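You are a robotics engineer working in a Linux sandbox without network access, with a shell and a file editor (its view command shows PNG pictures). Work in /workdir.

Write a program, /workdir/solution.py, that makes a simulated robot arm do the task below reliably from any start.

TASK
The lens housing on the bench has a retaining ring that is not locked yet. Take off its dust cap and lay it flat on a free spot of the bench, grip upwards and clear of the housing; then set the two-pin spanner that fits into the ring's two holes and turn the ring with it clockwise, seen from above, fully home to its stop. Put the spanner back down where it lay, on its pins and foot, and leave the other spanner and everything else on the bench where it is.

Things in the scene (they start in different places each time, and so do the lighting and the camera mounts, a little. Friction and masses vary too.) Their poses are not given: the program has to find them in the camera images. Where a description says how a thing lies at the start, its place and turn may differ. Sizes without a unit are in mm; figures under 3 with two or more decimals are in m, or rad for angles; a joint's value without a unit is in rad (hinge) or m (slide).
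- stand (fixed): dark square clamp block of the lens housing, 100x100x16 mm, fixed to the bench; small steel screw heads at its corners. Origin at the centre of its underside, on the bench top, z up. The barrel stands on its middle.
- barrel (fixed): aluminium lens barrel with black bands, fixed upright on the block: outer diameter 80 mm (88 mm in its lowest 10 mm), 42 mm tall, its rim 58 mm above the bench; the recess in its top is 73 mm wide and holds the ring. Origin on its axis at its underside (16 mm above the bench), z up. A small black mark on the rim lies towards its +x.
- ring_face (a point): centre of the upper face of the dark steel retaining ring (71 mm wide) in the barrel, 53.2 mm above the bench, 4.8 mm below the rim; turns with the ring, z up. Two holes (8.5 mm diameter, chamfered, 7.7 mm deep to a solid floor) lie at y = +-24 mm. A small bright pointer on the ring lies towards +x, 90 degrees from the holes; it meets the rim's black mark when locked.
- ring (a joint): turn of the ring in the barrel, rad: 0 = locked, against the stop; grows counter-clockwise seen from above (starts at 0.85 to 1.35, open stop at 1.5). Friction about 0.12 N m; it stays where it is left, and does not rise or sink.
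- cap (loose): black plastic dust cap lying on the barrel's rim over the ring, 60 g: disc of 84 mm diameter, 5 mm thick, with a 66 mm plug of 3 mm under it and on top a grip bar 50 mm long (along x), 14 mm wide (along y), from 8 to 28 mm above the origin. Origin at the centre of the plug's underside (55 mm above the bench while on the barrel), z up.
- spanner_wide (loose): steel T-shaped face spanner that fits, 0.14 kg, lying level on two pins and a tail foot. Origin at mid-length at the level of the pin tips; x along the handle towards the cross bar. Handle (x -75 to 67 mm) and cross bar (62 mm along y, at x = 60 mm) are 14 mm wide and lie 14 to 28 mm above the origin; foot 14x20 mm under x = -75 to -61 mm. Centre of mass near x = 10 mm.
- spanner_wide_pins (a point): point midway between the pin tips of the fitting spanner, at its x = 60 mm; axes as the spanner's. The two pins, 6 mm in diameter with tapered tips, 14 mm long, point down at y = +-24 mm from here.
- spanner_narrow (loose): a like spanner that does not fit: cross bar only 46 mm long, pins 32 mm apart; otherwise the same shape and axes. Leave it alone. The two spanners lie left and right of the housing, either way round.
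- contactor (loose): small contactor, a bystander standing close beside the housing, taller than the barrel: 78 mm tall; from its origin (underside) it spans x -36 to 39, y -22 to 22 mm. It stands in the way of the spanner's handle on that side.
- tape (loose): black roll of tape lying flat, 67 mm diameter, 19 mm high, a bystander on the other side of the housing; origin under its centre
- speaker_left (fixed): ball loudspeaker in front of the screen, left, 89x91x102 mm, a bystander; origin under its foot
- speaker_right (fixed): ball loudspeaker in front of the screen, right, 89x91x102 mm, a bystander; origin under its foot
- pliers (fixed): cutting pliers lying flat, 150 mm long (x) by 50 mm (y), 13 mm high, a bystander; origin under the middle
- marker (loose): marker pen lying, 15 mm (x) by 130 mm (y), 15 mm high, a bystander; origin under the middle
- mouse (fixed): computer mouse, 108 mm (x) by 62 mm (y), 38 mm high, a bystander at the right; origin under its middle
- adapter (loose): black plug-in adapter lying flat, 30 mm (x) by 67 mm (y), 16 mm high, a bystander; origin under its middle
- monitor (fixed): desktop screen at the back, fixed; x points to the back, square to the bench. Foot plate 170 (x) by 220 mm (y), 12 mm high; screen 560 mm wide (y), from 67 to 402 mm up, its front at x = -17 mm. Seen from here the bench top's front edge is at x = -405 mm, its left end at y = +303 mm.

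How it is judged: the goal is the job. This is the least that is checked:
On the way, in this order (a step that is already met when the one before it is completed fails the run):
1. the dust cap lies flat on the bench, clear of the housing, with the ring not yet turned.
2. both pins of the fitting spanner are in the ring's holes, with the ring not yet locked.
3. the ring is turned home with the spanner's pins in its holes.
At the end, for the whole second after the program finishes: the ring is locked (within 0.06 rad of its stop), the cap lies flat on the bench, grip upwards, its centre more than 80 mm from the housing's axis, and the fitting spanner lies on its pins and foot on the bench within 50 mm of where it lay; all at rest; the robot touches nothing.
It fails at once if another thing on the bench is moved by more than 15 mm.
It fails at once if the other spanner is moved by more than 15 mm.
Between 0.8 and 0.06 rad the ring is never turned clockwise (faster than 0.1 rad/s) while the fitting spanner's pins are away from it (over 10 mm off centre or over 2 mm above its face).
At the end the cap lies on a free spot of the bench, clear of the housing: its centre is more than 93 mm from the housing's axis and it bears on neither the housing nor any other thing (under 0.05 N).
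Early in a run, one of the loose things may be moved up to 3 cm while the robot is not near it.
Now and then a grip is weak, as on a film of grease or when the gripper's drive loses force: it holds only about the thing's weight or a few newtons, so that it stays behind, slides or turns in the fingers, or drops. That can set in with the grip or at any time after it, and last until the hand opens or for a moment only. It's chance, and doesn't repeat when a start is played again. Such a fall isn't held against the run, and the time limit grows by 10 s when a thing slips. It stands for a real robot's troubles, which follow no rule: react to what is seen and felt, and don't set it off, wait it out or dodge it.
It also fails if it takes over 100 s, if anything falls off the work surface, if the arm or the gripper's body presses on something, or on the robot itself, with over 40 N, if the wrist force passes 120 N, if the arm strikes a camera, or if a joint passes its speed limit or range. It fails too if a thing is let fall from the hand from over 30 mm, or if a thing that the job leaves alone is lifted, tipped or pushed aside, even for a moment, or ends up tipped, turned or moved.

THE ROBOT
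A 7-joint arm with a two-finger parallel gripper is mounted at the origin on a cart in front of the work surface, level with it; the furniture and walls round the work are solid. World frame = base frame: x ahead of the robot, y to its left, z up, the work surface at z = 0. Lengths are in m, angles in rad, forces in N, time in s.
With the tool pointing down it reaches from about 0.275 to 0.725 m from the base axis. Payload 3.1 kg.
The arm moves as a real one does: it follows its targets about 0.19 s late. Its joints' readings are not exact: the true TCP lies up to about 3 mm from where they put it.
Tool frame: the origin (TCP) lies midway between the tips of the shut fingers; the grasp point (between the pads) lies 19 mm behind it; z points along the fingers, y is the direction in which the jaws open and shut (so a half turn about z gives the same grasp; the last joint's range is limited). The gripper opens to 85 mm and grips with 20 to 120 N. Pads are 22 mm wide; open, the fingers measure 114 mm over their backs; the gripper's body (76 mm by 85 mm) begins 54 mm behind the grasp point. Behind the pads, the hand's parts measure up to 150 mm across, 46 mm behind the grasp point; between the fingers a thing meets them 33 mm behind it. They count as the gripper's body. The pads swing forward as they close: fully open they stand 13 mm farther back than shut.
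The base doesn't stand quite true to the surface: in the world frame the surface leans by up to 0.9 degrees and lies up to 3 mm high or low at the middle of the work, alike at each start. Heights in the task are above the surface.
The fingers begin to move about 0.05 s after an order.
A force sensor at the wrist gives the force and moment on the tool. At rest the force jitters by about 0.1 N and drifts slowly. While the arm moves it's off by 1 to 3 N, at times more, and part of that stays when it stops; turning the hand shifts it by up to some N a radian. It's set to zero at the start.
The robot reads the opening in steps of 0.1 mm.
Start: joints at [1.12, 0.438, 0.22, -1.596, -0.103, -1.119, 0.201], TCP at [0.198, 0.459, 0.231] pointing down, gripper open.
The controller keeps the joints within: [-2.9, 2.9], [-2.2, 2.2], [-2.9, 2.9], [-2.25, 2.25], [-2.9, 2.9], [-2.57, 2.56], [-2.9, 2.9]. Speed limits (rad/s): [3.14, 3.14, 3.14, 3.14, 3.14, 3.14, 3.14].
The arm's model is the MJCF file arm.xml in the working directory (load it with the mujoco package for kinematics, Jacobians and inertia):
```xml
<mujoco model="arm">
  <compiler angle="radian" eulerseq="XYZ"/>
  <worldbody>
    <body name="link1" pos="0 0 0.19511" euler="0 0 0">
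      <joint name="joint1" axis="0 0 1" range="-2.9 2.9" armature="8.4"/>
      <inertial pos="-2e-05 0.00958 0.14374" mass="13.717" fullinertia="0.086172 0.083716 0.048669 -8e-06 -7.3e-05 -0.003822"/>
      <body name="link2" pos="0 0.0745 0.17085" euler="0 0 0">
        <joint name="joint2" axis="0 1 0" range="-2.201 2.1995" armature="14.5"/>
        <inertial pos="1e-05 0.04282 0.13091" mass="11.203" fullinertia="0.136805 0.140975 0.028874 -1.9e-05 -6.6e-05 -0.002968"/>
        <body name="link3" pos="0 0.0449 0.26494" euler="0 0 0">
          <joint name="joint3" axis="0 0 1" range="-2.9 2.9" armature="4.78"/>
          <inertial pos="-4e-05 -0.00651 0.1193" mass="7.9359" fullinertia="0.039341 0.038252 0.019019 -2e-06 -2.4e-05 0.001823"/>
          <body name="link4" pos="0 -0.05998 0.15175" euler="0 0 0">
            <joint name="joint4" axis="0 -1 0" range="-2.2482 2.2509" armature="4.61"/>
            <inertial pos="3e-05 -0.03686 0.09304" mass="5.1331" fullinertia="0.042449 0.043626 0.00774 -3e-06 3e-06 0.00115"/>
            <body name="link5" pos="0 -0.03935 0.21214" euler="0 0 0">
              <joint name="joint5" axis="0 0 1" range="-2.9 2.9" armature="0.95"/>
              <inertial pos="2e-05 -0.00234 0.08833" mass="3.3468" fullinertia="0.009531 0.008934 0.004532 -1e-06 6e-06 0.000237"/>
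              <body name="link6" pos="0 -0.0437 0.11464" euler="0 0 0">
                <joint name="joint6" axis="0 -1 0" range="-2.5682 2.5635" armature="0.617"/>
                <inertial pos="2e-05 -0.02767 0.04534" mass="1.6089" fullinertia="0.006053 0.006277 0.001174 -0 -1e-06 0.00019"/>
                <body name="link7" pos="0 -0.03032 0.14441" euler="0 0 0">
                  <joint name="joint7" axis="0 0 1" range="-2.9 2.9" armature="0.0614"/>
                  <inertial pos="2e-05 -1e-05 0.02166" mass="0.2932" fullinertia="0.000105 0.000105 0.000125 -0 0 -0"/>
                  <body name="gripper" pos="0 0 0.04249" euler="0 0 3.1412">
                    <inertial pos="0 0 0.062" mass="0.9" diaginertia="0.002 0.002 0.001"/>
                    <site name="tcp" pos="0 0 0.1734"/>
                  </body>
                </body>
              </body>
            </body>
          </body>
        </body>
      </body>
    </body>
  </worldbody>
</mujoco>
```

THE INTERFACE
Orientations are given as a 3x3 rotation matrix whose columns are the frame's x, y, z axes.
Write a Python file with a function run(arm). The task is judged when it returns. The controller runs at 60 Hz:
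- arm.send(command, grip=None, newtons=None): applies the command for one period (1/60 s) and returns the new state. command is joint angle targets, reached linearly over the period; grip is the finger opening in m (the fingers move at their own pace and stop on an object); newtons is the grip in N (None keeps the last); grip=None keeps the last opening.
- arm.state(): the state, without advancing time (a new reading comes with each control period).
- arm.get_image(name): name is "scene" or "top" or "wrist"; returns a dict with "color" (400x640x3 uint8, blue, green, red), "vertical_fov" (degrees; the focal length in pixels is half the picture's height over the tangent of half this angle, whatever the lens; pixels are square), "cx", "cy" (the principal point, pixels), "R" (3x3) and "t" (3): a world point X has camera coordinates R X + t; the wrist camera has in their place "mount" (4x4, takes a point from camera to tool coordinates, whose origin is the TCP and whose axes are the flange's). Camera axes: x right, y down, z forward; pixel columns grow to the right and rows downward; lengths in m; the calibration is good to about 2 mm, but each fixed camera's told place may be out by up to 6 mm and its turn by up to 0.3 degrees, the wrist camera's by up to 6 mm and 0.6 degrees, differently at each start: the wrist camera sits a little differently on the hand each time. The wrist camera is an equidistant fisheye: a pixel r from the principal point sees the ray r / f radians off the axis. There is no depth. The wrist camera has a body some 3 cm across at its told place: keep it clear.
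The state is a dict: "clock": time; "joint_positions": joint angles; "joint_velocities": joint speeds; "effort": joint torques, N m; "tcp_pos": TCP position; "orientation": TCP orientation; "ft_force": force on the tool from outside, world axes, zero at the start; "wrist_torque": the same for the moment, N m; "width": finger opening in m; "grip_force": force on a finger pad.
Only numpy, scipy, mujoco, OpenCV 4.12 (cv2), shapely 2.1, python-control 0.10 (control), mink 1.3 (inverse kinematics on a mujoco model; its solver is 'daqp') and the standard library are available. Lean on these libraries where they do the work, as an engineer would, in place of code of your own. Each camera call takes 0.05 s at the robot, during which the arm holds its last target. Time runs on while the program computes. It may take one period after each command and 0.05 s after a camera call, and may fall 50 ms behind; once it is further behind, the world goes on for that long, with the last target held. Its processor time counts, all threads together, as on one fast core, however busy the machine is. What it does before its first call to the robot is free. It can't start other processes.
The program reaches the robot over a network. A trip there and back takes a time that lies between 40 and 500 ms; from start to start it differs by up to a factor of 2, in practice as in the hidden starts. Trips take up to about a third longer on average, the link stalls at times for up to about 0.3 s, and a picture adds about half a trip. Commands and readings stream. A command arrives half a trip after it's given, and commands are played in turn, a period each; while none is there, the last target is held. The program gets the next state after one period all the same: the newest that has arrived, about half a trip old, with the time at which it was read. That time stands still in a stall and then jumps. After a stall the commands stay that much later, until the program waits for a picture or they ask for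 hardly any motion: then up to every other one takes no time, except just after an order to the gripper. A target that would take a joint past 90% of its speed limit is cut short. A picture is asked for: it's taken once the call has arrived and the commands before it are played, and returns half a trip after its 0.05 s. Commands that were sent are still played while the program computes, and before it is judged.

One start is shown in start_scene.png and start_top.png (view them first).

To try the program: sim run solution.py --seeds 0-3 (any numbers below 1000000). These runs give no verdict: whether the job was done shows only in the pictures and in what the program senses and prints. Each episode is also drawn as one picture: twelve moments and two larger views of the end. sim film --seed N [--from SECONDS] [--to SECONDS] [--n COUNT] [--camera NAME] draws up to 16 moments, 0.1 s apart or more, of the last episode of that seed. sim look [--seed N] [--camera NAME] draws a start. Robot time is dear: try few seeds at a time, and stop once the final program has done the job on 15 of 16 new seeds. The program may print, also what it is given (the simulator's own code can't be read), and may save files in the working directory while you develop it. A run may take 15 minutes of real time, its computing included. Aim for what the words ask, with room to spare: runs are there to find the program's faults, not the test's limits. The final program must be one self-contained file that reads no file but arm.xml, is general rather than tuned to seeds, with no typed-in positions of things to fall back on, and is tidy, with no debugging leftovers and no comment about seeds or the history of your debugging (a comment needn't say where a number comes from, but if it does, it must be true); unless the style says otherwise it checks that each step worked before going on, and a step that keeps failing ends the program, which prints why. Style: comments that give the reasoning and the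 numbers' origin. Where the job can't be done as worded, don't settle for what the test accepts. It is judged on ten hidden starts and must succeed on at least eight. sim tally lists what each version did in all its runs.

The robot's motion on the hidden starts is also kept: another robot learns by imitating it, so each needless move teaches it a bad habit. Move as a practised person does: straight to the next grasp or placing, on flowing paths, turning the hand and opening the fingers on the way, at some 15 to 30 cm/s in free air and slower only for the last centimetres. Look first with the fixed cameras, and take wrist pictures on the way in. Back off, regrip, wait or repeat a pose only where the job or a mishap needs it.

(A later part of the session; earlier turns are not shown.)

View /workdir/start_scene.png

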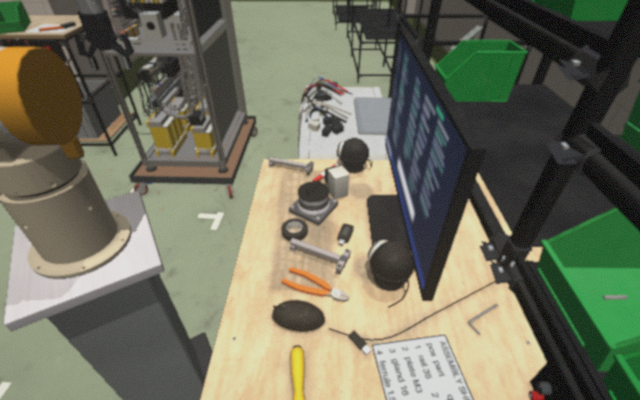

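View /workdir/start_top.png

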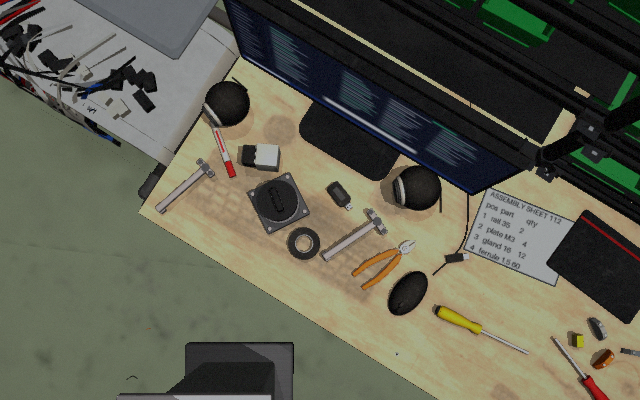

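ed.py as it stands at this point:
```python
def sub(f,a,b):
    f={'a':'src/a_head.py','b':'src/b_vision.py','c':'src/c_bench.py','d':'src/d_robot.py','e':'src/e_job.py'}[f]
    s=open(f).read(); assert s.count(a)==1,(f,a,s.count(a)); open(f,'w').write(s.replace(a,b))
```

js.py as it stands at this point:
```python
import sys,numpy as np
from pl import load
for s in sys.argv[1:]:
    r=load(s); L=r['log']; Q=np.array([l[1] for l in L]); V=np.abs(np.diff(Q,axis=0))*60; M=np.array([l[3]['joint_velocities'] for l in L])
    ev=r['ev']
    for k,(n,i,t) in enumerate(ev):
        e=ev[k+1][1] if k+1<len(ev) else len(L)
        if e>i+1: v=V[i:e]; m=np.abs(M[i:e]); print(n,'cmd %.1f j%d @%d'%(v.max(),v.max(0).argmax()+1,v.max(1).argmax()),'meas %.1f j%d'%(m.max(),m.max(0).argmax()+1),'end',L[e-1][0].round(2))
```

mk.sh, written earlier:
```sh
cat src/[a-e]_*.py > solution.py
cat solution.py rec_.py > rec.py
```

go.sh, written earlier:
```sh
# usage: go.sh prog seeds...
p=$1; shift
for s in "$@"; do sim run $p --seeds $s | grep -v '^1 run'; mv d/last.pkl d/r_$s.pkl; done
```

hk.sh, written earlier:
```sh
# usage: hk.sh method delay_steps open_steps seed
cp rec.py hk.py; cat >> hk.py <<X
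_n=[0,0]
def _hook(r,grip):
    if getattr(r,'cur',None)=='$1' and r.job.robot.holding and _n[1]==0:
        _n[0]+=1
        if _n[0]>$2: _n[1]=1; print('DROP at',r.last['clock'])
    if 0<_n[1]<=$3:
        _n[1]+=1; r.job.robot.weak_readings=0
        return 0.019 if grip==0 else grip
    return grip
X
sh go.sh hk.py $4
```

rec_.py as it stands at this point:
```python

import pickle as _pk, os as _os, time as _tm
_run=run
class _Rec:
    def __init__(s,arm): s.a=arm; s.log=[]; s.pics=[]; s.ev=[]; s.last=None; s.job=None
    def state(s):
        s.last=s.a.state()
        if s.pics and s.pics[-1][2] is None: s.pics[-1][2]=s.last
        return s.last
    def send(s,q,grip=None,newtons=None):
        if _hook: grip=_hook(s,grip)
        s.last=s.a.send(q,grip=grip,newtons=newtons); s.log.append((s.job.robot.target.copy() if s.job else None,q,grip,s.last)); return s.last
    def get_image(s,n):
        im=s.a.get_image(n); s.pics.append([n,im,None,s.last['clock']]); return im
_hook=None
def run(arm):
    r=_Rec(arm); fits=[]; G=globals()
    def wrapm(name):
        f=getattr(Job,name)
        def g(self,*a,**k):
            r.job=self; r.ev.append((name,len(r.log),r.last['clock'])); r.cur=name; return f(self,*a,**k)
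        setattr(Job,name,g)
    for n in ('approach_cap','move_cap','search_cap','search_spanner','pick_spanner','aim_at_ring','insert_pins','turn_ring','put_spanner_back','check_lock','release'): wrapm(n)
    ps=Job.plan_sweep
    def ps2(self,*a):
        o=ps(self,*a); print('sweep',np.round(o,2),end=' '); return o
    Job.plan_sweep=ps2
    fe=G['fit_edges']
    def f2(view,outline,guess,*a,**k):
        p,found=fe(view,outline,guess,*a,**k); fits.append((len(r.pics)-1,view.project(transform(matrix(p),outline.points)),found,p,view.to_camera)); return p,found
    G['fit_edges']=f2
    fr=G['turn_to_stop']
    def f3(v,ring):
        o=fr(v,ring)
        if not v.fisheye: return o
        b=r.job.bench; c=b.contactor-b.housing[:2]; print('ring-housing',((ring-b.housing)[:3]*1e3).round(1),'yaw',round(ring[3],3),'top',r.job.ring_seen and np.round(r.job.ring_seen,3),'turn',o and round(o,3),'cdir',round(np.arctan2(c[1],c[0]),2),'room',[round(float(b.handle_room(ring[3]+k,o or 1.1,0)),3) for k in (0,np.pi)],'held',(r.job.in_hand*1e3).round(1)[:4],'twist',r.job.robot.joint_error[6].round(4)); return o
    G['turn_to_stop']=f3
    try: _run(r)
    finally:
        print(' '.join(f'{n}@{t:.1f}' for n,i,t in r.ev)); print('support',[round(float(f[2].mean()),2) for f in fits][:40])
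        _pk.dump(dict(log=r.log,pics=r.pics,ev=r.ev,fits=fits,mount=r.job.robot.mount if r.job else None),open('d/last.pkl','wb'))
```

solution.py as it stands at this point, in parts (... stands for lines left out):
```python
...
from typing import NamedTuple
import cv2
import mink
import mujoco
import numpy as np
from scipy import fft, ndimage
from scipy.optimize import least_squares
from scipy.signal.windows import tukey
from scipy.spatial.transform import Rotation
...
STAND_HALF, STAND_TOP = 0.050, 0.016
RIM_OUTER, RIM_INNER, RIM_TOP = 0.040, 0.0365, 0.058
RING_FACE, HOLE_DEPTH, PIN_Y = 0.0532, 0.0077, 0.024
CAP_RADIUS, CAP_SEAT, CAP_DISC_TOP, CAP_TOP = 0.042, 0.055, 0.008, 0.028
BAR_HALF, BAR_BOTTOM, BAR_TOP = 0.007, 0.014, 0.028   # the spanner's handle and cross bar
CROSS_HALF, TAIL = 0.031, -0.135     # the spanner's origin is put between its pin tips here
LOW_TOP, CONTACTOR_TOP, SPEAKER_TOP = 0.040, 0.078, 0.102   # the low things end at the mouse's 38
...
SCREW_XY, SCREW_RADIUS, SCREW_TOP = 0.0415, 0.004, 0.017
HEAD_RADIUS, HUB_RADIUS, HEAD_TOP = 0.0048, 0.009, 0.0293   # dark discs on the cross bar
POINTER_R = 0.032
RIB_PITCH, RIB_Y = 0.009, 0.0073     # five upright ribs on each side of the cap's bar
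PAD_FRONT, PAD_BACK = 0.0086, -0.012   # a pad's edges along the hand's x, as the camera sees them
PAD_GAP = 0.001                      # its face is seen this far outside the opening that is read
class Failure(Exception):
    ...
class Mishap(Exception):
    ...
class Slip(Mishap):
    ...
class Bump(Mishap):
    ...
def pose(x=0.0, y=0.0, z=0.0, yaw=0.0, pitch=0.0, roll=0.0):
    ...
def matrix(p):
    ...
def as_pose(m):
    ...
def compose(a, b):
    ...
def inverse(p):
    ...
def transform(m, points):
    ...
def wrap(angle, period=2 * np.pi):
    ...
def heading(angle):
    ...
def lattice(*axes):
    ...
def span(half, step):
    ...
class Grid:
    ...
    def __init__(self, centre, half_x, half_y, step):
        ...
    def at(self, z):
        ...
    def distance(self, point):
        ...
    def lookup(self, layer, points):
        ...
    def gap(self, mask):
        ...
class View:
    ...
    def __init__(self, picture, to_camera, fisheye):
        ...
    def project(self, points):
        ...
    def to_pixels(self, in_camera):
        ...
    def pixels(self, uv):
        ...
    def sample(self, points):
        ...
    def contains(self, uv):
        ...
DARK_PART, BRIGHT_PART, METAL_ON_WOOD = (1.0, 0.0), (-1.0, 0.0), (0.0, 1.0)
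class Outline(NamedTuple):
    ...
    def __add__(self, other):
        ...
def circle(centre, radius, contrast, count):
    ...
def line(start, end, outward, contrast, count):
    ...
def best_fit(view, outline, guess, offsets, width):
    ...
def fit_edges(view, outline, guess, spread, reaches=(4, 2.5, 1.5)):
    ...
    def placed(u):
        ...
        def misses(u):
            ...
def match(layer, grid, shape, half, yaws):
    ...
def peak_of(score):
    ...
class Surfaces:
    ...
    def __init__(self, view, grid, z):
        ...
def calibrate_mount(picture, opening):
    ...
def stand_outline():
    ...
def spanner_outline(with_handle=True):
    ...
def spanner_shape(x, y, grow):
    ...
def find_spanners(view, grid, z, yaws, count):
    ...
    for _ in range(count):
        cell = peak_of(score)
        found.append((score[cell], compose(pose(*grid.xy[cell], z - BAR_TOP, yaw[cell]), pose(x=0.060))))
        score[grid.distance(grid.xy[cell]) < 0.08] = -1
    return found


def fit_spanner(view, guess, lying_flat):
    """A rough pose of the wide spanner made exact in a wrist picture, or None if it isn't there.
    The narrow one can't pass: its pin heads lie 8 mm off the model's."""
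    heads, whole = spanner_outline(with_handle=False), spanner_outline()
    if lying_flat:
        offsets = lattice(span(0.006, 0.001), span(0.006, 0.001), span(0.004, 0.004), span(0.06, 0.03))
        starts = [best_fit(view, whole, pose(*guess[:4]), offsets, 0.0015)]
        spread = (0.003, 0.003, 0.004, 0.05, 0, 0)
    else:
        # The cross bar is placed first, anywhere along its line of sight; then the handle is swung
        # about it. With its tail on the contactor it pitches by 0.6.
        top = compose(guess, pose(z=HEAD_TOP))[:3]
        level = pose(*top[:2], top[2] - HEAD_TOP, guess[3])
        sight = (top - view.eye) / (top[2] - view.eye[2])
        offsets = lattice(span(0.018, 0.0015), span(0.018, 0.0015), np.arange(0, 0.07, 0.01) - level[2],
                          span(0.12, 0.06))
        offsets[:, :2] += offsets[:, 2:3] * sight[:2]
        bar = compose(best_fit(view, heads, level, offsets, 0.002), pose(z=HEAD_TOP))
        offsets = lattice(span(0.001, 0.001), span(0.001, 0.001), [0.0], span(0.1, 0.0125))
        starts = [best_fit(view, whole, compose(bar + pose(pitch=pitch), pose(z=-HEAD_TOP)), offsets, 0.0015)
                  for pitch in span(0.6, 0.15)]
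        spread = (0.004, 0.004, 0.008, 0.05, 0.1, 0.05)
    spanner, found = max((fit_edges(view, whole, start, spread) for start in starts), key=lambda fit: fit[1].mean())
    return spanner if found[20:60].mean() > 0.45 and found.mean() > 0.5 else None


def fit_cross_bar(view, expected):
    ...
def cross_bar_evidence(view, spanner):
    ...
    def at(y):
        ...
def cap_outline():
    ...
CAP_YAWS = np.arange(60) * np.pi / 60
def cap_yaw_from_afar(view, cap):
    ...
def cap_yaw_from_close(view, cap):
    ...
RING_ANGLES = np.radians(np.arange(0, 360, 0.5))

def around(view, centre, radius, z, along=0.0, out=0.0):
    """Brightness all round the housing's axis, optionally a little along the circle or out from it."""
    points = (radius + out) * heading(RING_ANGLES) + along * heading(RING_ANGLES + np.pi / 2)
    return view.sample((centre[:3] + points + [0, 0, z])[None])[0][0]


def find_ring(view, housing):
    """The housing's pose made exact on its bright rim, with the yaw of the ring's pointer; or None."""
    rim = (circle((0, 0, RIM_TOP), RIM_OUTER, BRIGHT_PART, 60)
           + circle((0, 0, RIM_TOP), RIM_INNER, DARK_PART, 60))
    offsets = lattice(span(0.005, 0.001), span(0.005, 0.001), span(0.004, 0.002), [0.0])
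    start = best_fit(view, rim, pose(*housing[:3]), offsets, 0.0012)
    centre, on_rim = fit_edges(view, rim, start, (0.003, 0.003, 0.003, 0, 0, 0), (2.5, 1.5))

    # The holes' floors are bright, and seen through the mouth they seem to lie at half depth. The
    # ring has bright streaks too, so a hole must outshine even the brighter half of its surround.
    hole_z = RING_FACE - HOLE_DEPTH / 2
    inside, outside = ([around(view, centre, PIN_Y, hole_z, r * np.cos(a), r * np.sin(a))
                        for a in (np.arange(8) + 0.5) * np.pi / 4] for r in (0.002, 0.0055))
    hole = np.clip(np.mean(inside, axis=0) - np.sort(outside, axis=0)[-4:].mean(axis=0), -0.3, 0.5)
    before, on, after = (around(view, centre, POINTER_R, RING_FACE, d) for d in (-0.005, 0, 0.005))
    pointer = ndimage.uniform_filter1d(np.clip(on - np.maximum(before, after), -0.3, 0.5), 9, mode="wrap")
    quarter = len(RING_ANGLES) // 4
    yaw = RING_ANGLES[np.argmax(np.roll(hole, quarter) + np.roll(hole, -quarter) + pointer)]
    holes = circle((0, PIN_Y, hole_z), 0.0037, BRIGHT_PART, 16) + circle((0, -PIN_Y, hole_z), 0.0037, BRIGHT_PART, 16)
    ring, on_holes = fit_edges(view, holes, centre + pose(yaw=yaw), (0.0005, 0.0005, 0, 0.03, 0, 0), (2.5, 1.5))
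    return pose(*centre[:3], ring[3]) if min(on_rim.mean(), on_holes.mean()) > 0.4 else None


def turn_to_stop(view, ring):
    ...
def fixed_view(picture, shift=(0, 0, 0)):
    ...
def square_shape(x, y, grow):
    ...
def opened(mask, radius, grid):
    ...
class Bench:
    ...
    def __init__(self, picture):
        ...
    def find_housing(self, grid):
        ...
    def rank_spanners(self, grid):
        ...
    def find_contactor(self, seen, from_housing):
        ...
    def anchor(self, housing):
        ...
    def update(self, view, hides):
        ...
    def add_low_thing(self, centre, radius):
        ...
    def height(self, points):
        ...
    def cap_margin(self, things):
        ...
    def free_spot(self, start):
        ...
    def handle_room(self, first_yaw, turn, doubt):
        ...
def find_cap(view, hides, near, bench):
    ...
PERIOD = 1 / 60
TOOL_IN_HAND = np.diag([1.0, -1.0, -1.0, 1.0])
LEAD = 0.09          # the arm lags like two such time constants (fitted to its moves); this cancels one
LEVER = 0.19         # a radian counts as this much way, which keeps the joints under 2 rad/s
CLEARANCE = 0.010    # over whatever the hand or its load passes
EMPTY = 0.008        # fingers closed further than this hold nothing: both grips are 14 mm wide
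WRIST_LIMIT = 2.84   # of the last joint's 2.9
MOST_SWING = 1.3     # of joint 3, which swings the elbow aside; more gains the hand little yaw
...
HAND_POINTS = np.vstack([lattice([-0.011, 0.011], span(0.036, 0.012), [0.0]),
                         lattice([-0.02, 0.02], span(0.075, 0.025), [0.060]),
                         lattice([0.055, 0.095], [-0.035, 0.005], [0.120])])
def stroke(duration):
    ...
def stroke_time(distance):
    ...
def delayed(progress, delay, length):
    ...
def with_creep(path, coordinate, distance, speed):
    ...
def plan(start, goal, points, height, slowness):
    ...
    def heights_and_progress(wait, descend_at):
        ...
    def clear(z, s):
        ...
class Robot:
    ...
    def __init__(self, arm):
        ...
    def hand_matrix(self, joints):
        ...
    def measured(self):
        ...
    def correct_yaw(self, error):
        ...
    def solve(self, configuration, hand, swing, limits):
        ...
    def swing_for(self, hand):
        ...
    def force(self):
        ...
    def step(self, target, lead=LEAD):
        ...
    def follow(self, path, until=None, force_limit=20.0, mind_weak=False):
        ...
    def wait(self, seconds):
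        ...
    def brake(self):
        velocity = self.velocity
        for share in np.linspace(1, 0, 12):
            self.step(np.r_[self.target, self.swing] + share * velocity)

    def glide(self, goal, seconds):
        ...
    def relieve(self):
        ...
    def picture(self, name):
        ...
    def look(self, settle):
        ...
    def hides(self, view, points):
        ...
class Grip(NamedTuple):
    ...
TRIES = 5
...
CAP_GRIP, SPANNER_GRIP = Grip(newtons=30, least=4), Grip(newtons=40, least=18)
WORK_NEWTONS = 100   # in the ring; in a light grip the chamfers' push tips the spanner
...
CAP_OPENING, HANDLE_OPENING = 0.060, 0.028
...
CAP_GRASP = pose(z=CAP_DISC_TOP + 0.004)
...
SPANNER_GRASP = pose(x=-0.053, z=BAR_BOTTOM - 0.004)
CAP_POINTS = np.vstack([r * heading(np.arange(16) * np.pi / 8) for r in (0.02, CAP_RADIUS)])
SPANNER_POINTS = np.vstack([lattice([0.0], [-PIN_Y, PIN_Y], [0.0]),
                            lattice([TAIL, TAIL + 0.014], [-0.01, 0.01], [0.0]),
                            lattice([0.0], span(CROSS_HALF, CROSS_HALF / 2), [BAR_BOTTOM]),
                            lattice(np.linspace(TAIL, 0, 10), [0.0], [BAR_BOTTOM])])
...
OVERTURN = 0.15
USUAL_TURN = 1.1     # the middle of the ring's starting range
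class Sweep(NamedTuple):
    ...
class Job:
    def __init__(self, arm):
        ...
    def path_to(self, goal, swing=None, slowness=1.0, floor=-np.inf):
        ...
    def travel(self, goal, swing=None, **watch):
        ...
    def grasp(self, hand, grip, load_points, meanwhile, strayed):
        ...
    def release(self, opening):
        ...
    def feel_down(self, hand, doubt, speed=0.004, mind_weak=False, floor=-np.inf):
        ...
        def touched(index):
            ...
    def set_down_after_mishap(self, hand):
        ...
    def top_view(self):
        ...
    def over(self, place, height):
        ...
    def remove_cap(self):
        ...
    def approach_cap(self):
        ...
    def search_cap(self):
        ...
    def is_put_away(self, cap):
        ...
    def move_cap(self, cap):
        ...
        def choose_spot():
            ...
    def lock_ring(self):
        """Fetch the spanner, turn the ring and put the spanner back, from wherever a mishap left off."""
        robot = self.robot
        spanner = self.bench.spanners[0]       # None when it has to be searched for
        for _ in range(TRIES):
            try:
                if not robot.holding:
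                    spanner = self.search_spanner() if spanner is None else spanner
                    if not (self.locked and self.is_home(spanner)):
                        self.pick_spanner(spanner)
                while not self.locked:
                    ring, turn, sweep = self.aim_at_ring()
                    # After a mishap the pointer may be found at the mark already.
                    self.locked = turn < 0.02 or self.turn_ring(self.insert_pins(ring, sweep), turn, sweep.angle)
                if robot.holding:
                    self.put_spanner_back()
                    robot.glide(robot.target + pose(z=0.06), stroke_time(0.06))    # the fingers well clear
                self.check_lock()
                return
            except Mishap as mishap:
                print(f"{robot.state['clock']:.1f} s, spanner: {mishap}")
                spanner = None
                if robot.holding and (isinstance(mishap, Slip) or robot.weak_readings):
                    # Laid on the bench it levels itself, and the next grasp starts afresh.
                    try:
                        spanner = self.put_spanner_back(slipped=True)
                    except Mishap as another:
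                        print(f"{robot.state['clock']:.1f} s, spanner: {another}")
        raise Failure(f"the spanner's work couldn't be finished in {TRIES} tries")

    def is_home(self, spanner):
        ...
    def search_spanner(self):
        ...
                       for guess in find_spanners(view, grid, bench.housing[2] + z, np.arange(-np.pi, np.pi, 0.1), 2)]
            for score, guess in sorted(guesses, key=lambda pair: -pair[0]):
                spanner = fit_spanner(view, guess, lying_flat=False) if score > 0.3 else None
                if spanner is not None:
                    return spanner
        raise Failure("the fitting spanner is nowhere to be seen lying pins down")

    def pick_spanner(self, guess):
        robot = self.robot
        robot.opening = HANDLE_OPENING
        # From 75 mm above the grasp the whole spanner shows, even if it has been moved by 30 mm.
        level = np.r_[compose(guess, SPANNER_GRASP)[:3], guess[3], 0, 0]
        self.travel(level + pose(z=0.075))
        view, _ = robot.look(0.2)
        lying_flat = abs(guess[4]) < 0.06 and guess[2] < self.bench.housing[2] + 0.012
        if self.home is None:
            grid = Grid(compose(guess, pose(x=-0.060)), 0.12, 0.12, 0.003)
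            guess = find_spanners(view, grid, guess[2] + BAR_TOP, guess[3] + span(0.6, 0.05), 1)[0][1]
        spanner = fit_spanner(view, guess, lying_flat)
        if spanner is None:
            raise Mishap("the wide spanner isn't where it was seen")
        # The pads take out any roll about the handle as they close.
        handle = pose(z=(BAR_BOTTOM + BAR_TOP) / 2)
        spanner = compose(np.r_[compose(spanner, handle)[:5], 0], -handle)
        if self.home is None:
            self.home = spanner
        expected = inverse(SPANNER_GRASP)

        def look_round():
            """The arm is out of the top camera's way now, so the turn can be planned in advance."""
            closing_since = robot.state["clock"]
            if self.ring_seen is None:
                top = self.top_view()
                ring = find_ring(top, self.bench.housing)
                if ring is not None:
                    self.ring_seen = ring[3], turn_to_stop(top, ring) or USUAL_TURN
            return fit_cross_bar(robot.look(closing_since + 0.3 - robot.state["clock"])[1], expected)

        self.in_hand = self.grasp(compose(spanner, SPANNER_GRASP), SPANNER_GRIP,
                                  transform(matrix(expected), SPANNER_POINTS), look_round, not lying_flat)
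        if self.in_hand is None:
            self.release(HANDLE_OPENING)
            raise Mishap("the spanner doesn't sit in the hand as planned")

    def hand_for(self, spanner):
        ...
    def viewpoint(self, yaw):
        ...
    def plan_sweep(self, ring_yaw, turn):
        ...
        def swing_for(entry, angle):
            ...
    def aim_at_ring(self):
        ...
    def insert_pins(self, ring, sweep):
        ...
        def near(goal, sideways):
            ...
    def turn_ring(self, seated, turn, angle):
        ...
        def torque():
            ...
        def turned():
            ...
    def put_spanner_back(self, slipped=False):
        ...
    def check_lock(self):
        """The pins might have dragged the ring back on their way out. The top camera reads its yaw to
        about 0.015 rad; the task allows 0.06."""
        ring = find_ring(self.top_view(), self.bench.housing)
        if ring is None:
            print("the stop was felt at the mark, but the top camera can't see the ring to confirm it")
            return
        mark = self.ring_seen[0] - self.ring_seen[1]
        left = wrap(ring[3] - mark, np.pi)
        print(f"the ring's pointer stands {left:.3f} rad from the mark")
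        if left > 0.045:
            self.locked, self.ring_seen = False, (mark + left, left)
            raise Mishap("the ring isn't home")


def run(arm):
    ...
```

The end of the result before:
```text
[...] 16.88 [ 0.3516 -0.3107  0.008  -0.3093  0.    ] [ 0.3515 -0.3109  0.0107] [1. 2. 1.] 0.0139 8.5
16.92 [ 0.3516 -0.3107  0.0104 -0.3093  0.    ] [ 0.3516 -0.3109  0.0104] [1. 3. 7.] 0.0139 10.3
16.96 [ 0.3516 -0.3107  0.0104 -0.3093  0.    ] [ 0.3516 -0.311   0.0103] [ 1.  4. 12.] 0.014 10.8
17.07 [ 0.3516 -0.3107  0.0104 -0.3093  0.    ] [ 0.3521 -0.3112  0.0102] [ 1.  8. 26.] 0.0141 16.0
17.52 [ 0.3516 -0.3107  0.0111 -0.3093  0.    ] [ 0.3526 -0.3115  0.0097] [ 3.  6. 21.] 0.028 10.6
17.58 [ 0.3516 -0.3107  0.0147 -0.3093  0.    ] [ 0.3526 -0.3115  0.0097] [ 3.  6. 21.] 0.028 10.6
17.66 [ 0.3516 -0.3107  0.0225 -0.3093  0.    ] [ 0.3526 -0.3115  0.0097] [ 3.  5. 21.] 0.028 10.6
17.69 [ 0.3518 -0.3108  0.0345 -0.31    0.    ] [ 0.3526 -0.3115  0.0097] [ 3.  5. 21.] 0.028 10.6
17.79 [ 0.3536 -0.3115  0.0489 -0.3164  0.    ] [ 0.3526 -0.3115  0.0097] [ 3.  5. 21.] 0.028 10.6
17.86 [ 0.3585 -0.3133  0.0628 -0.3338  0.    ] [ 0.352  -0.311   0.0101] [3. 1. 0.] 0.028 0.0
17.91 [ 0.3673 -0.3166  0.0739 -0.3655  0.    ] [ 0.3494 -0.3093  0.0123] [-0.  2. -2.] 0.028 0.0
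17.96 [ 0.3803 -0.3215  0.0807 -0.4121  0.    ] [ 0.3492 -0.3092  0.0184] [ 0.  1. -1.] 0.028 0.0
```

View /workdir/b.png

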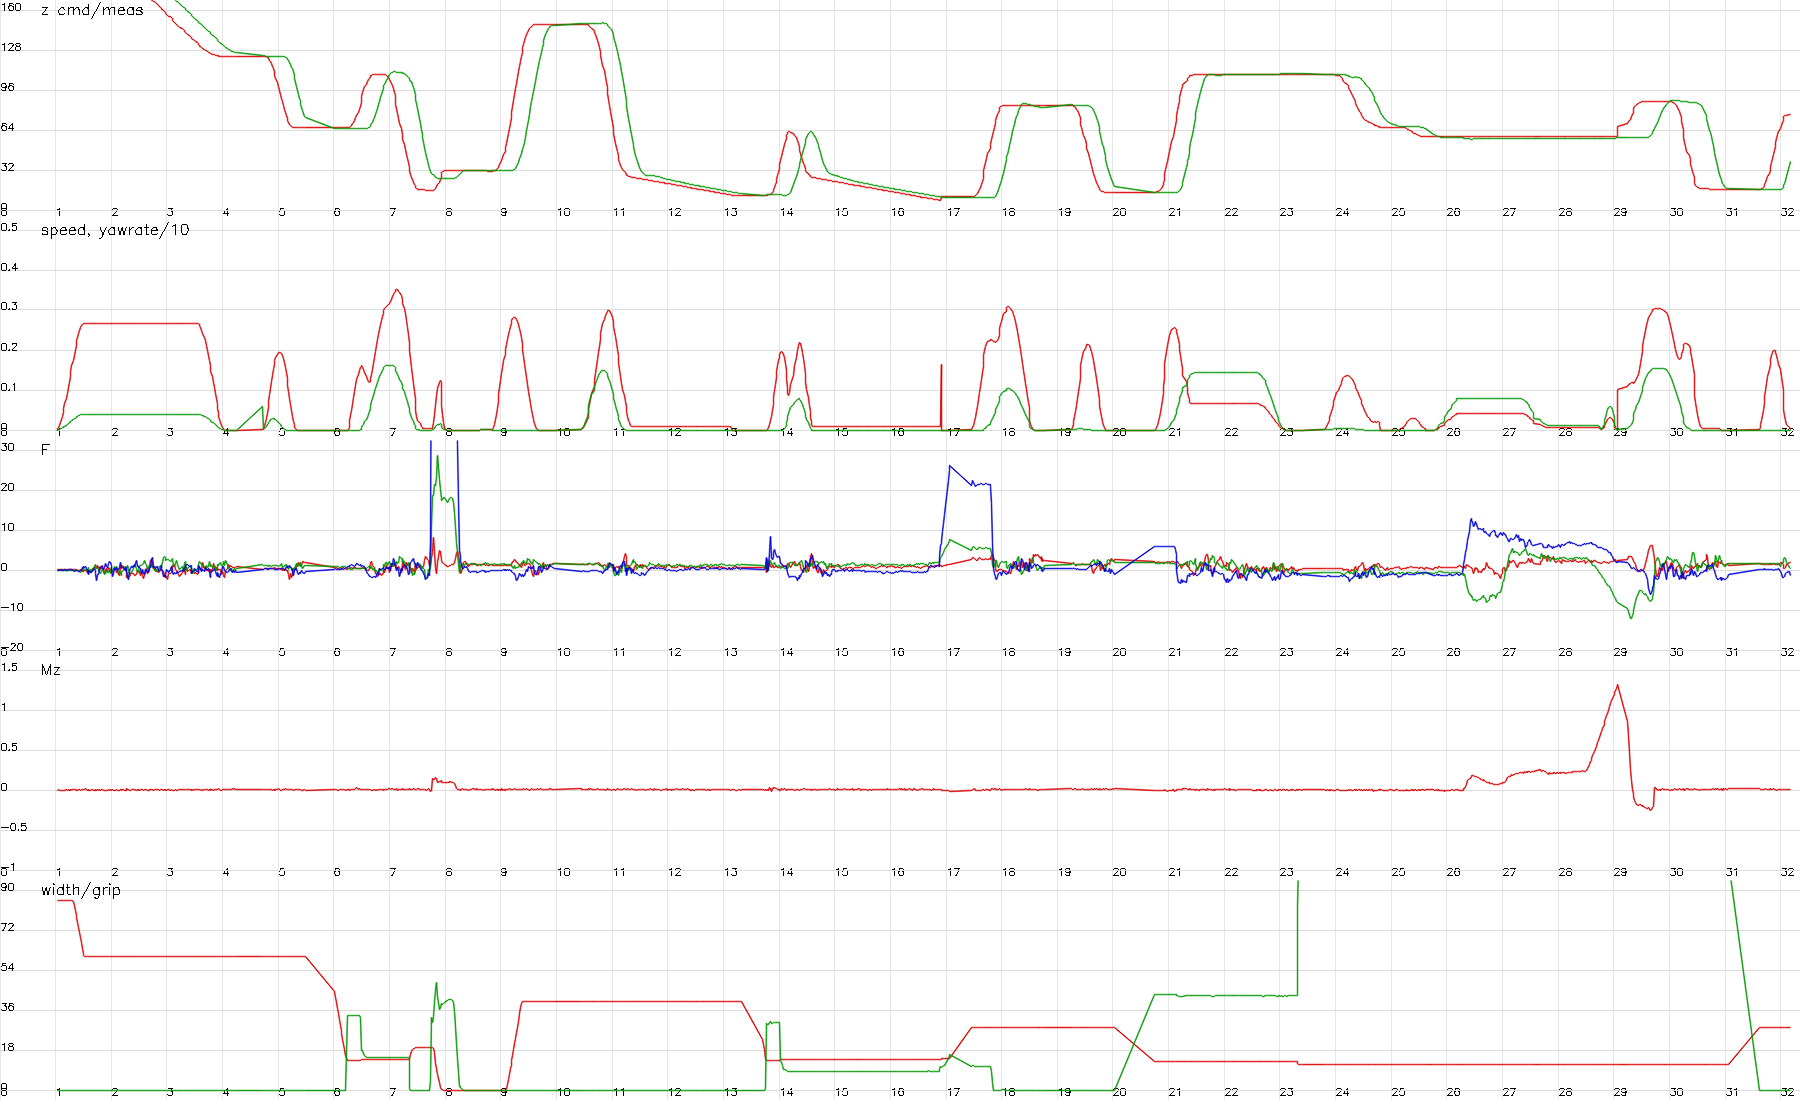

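```bash
cd /workdir && cat > gw.py <<'E'
import sys,glob,pickle,numpy as np,itertools
for fn in (sorted(glob.glob('d/r_*.pkl')) if len(sys.argv)<2 else [f'd/r_{s}.pkl' for s in sys.argv[1:]]):
    L=pickle.load(open(fn,'rb'))['log']; out=[]
    for k,g in itertools.groupby(L,key=lambda l:l[2]==0):
        g=list(g)
        if k: out.append('t=%.0f '%g[0][3]['clock']+str([int(l[3]['grip_force']) for l in g[20::max(len(g)//8,1)]]))
    print(fn,*out)
E
python gw.py
```

```text
d/r_0.pkl t=5 [29, 29, 29, 29, 29, 29, 29, 29] t=11 [47, 46, 46, 46, 46, 47, 48, 46]
d/r_1.pkl t=5 [33, 32, 32, 32, 32, 32, 32, 32] t=11 [42, 41, 102, 103, 103, 103, 103, 103]
d/r_11.pkl t=6 [33, 33, 33, 33, 33, 33, 33, 33] t=13 [43, 43, 43, 43, 43, 42, 42] t=15 [0, 0, 0, 0, 0]
d/r_16.pkl t=6 [33, 32, 32, 32, 32, 32, 32, 32] t=13 [43, 42, 102, 103, 103, 102, 103, 103]
d/r_25.pkl t=6 [33, 32, 32, 32, 32, 32, 32, 32] t=13 [42, 41, 102, 102, 103, 104, 103, 103]
d/r_44.pkl t=6 [] t=7 [0, 0, 0, 0, 0] t=10 [33, 31, 31, 31, 31, 31, 31, 31] t=17 [44, 42, 102, 103, 103, 103, 103, 103]
d/r_52.pkl t=5 [33, 32, 32, 32, 32, 32, 32, 33] t=11 [43, 42, 42, 103, 103, 105, 103, 103]
d/r_55.pkl t=5 [33, 32, 32, 32, 32, 32, 32, 32] t=12 [43, 42, 103, 103, 103, 103, 103, 105]
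d/r_57.pkl t=5 [33, 32, 14, 14, 14, 14] t=7 [44, 38, 35, 0, 0, 0, 0] t=13 [30, 8, 8, 8, 8, 8, 8, 8] t=20 [43, 42, 103, 103, 103, 104, 104, 103]
d/r_6.pkl t=6 [33, 33, 33, 33, 33, 33, 33, 33] t=12 [41, 41, 41, 102, 102, 103, 104, 104] t=22 [0, 0, 0, 0, 0] t=27 [43, 43, 43, 43, 43, 43, 43, 43]
d/r_70.pkl t=6 [29, 29, 29, 29, 29, 29, 29] t=12 [48, 46, 46, 46, 47, 47, 46, 46]
d/r_944.pkl t=6 [33, 22, 4, 3, 0, 0] t=10 []
```

```bash
cd /workdir && python - <<'E'
from ed import sub
sub('d','''        velocity = self.velocity
        for share in np.linspace(1, 0, 12):
            self.step(np.r_[self.target, self.swing] + share * velocity)
''','''        """Stop within 0.2 s. A descent is taken back at once, for a dropped thing lies underneath."""
        velocity = self.velocity
        if velocity[2] < 0:
            velocity[2] = (self.state["tcp_pos"][2] - self.target[2]) / 6
        for share in np.linspace(1, 0, 12):    # the shares add up to 6
            self.step(np.r_[self.target, self.swing] + share * velocity)
''')
sub('b','''def find_ring(view, housing):
    """The housing's pose made exact on its bright rim, with the yaw of the ring's pointer; or None."""''','''def find_ring(view, housing, least_share=0.4):
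    """The housing's pose made exact on its bright rim, with the yaw of the ring's pointer; None if
    too small a share of the rim or the holes shows."""''')
sub('b',"on_holes.mean()) > 0.4 else","on_holes.mean()) > least_share else")
sub('e',"find_ring(self.top_view(), self.bench.housing)","find_ring(self.top_view(), self.bench.housing, least_share=0.7)")
sub('e','''        spanner = self.bench.spanners[0]       # None when it has to be searched for
        for _ in range(TRIES):
            try:
                if not robot.holding:
                    spanner = self.search_spanner() if spanner is None else spanner
''','''        spanner = None                         # its pose, while that is known exactly
        for attempt in range(TRIES):
            try:
                if not robot.holding:
                    if spanner is None:
                        spanner = self.approach_spanner(self.search_spanner() if attempt else self.bench.spanners[0])
''')
sub('e','''    def pick_spanner(self, guess):
        robot = self.robot
''','''    def lies_flat(self, spanner):
        return abs(spanner[4]) < 0.06 and spanner[2] < self.bench.housing[2] + 0.012

    def approach_spanner(self, guess):
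        """Come in above the handle; returns the spanner's exact pose."""
        robot = self.robot
''')
sub('e','''        lying_flat = abs(guess[4]) < 0.06 and guess[2] < self.bench.housing[2] + 0.012
''','')
sub('e',"fit_spanner(view, guess, lying_flat)\n        if spanner is None:\n            raise","fit_spanner(view, guess, self.lies_flat(guess))\n        if spanner is None:\n            raise")
sub('e','''            self.home = spanner
        expected =''','''            self.home = spanner
        return spanner

    def pick_spanner(self, spanner):
        robot = self.robot
        expected =''')
sub('e','''        self.in_hand = self.grasp(compose(spanner, SPANNER_GRASP), SPANNER_GRIP,
                                  transform(matrix(expected), SPANNER_POINTS), look_round, not lying_flat)''','''        self.in_hand = self.grasp(compose(spanner, SPANNER_GRASP), SPANNER_GRIP, SPANNER_POINTS + expected[:3],
                                  look_round, strayed=not self.lies_flat(spanner))''')
sub('e',"The arm is out of the top camera's way now, so the turn can be planned in advance.","The arm is mostly out of the top camera's way now, so the turn can be planned in advance.")
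E
sed -i "s/'pick_spanner',/'approach_spanner','pick_spanner',/" rec_.py; sh mk.sh
cp rec.py hw.py; cat >> hw.py <<'X'
_s=_Rec.send; _n=[0]
def _send(s,q,grip=None,newtons=None):
    st=_s(s,q,grip,newtons)
    if getattr(s,'cur',None)=='aim_at_ring' and _n[0]>=0: _n[0]+=1
    if _n[0]>25:
        if grip>0: _n[0]=-1
        else: st=dict(st,grip_force=8.)
    return st
_Rec.send=_send
X
sh go.sh hw.py 13; python pl.py 13; sh hk.sh aim_at_ring 45 25 44; python js.py 44
```

View /workdir/b.png

```text
seed 13: ran (36.13 s, 0.79 s of it while the program computed)
  peaks (forces smoothed over 0.04 s; joint_speed as a share of its limit): {'wrist_N': 29.5, 'joint_speed': 0.56}
  printed:
    sweep [2.96 1.07 0.6 ] 15.1 s, spanner: the grip has lost its force
    sweep [2.96 1.07 0.6 ] ring-housing [-2.3  0.6  1.5] yaw 6.108 top [6.097 0.922] turn 0.941 cdir -2.59 room [0.02, 0.076] held [ 53.8   0.1 -10.2   6. ] twist 0.0222
    sweep [2.97 1.09 0.6 ] the ring's pointer stands -0.005 rad from the mark
    done: cap on the bench, ring at its stop, spanner back in its place
    approach_cap@1.3 move_cap@5.0 release@9.4 approach_spanner@10.1 pick_spanner@12.6 aim_at_ring@14.4 put_spanner_back@15.1 release@18.1 pick_spanner@18.7 aim_at_ring@20.2 insert_pins@24.7 turn_ring@26.7 put_spanner_back@29.6 release@32.9 check_lock@34.2
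    support [0.99, 0.97, 0.62, 0.67, 0.78, 0.92, 1.0, 1.0, 0.92, 0.9, 0.92, 0.87, 0.81, 0.97, 0.93, 0.99, 1.0]
seed 13 drawn, picture: /workdir/pics/film_44_13.png
seed 44: stopped at 23.77 s: the arm or the gripper's body pressed on something with over 40 N (arm wrist1 on monitor_c3) (23.77 s, 1.54 s of it while the program computed)
  peaks (forces smoothed over 0.04 s; joint_speed as a share of its limit): {'wrist_N': 15.14, 'joint_speed': 0.54}
  printed:
    sweep [-1.88  1.46 -0.4 ] DROP at 14.8583
    15.5 s, spanner: the grip has lost its force
    15.9 s, spanner: the fingers have closed on nothing: the thing slipped out
    stopped: the hand's path is out of the arm's reach
    approach_cap@0.9 move_cap@4.8 release@9.5 approach_spanner@10.1 pick_spanner@12.3 aim_at_ring@14.1 put_spanner_back@15.5 search_spanner@15.9 approach_spanner@19.4 pick_spanner@20.9
    support [1.0, 1.0, 0.5, 0.62, 0.62, 0.89, 0.92, 1.0, 0.97, 0.24, 0.26, 0.21, 0.22, 0.22, 0.16, 0.17, 0.19, 0.28, 0.18, 0.22, 0.29, 0.2, 0.21, 0.28, 0.16, 0.2, 0.22, 0.35, 0.33, 0.33, 0.33, 0.36, 0.33, 0.31, 0.34, 0.28, 0.44, 0.47, 0.48, 0.54]
seed 44 drawn, picture: /workdir/pics/film_45_44.png
approach_cap cmd 0.7 j7 @93 meas 0.7 j7 end [ 0.47 -0.2   0.12  1.05 -0.   -0.  ]
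move_cap cmd 1.2 j7 @96 meas 1.1 j7 end [ 0.47 -0.34  0.01  0.24  0.    0.  ]
release cmd 0.0 j6 @8 meas 0.0 j6 end [ 0.47 -0.34  0.01  0.24  0.    0.  ]
approach_spanner cmd 1.5 j7 @37 meas 1.4 j7 end [ 0.41 -0.37  0.08 -1.16  0.    0.  ]
pick_spanner cmd 0.5 j6 @12 meas 0.4 j6 end [ 0.41 -0.37  0.01 -1.17  0.    0.  ]
aim_at_ring cmd 1.0 j7 @49 meas 0.9 j7 end [ 0.47 -0.2   0.11 -1.6   0.    0.  ]
put_spanner_back cmd 0.6 j7 @9 meas 0.9 j7 end [ 0.46 -0.22  0.11 -1.56  0.    0.  ]
search_spanner cmd 1.0 j3 @10 meas 0.8 j3 end [ 0.41 -0.35  0.17 -1.56  0.    0.  ]
approach_spanner cmd 1.2 j7 @15 meas 0.9 j7 end [ 0.43 -0.33  0.12 -1.13  0.    0.  ]
pick_spanner cmd 6.4 j3 @127 meas 0.8 j4 end [ 0.43 -0.33  0.12 -1.16  0.69  0.  ]
```

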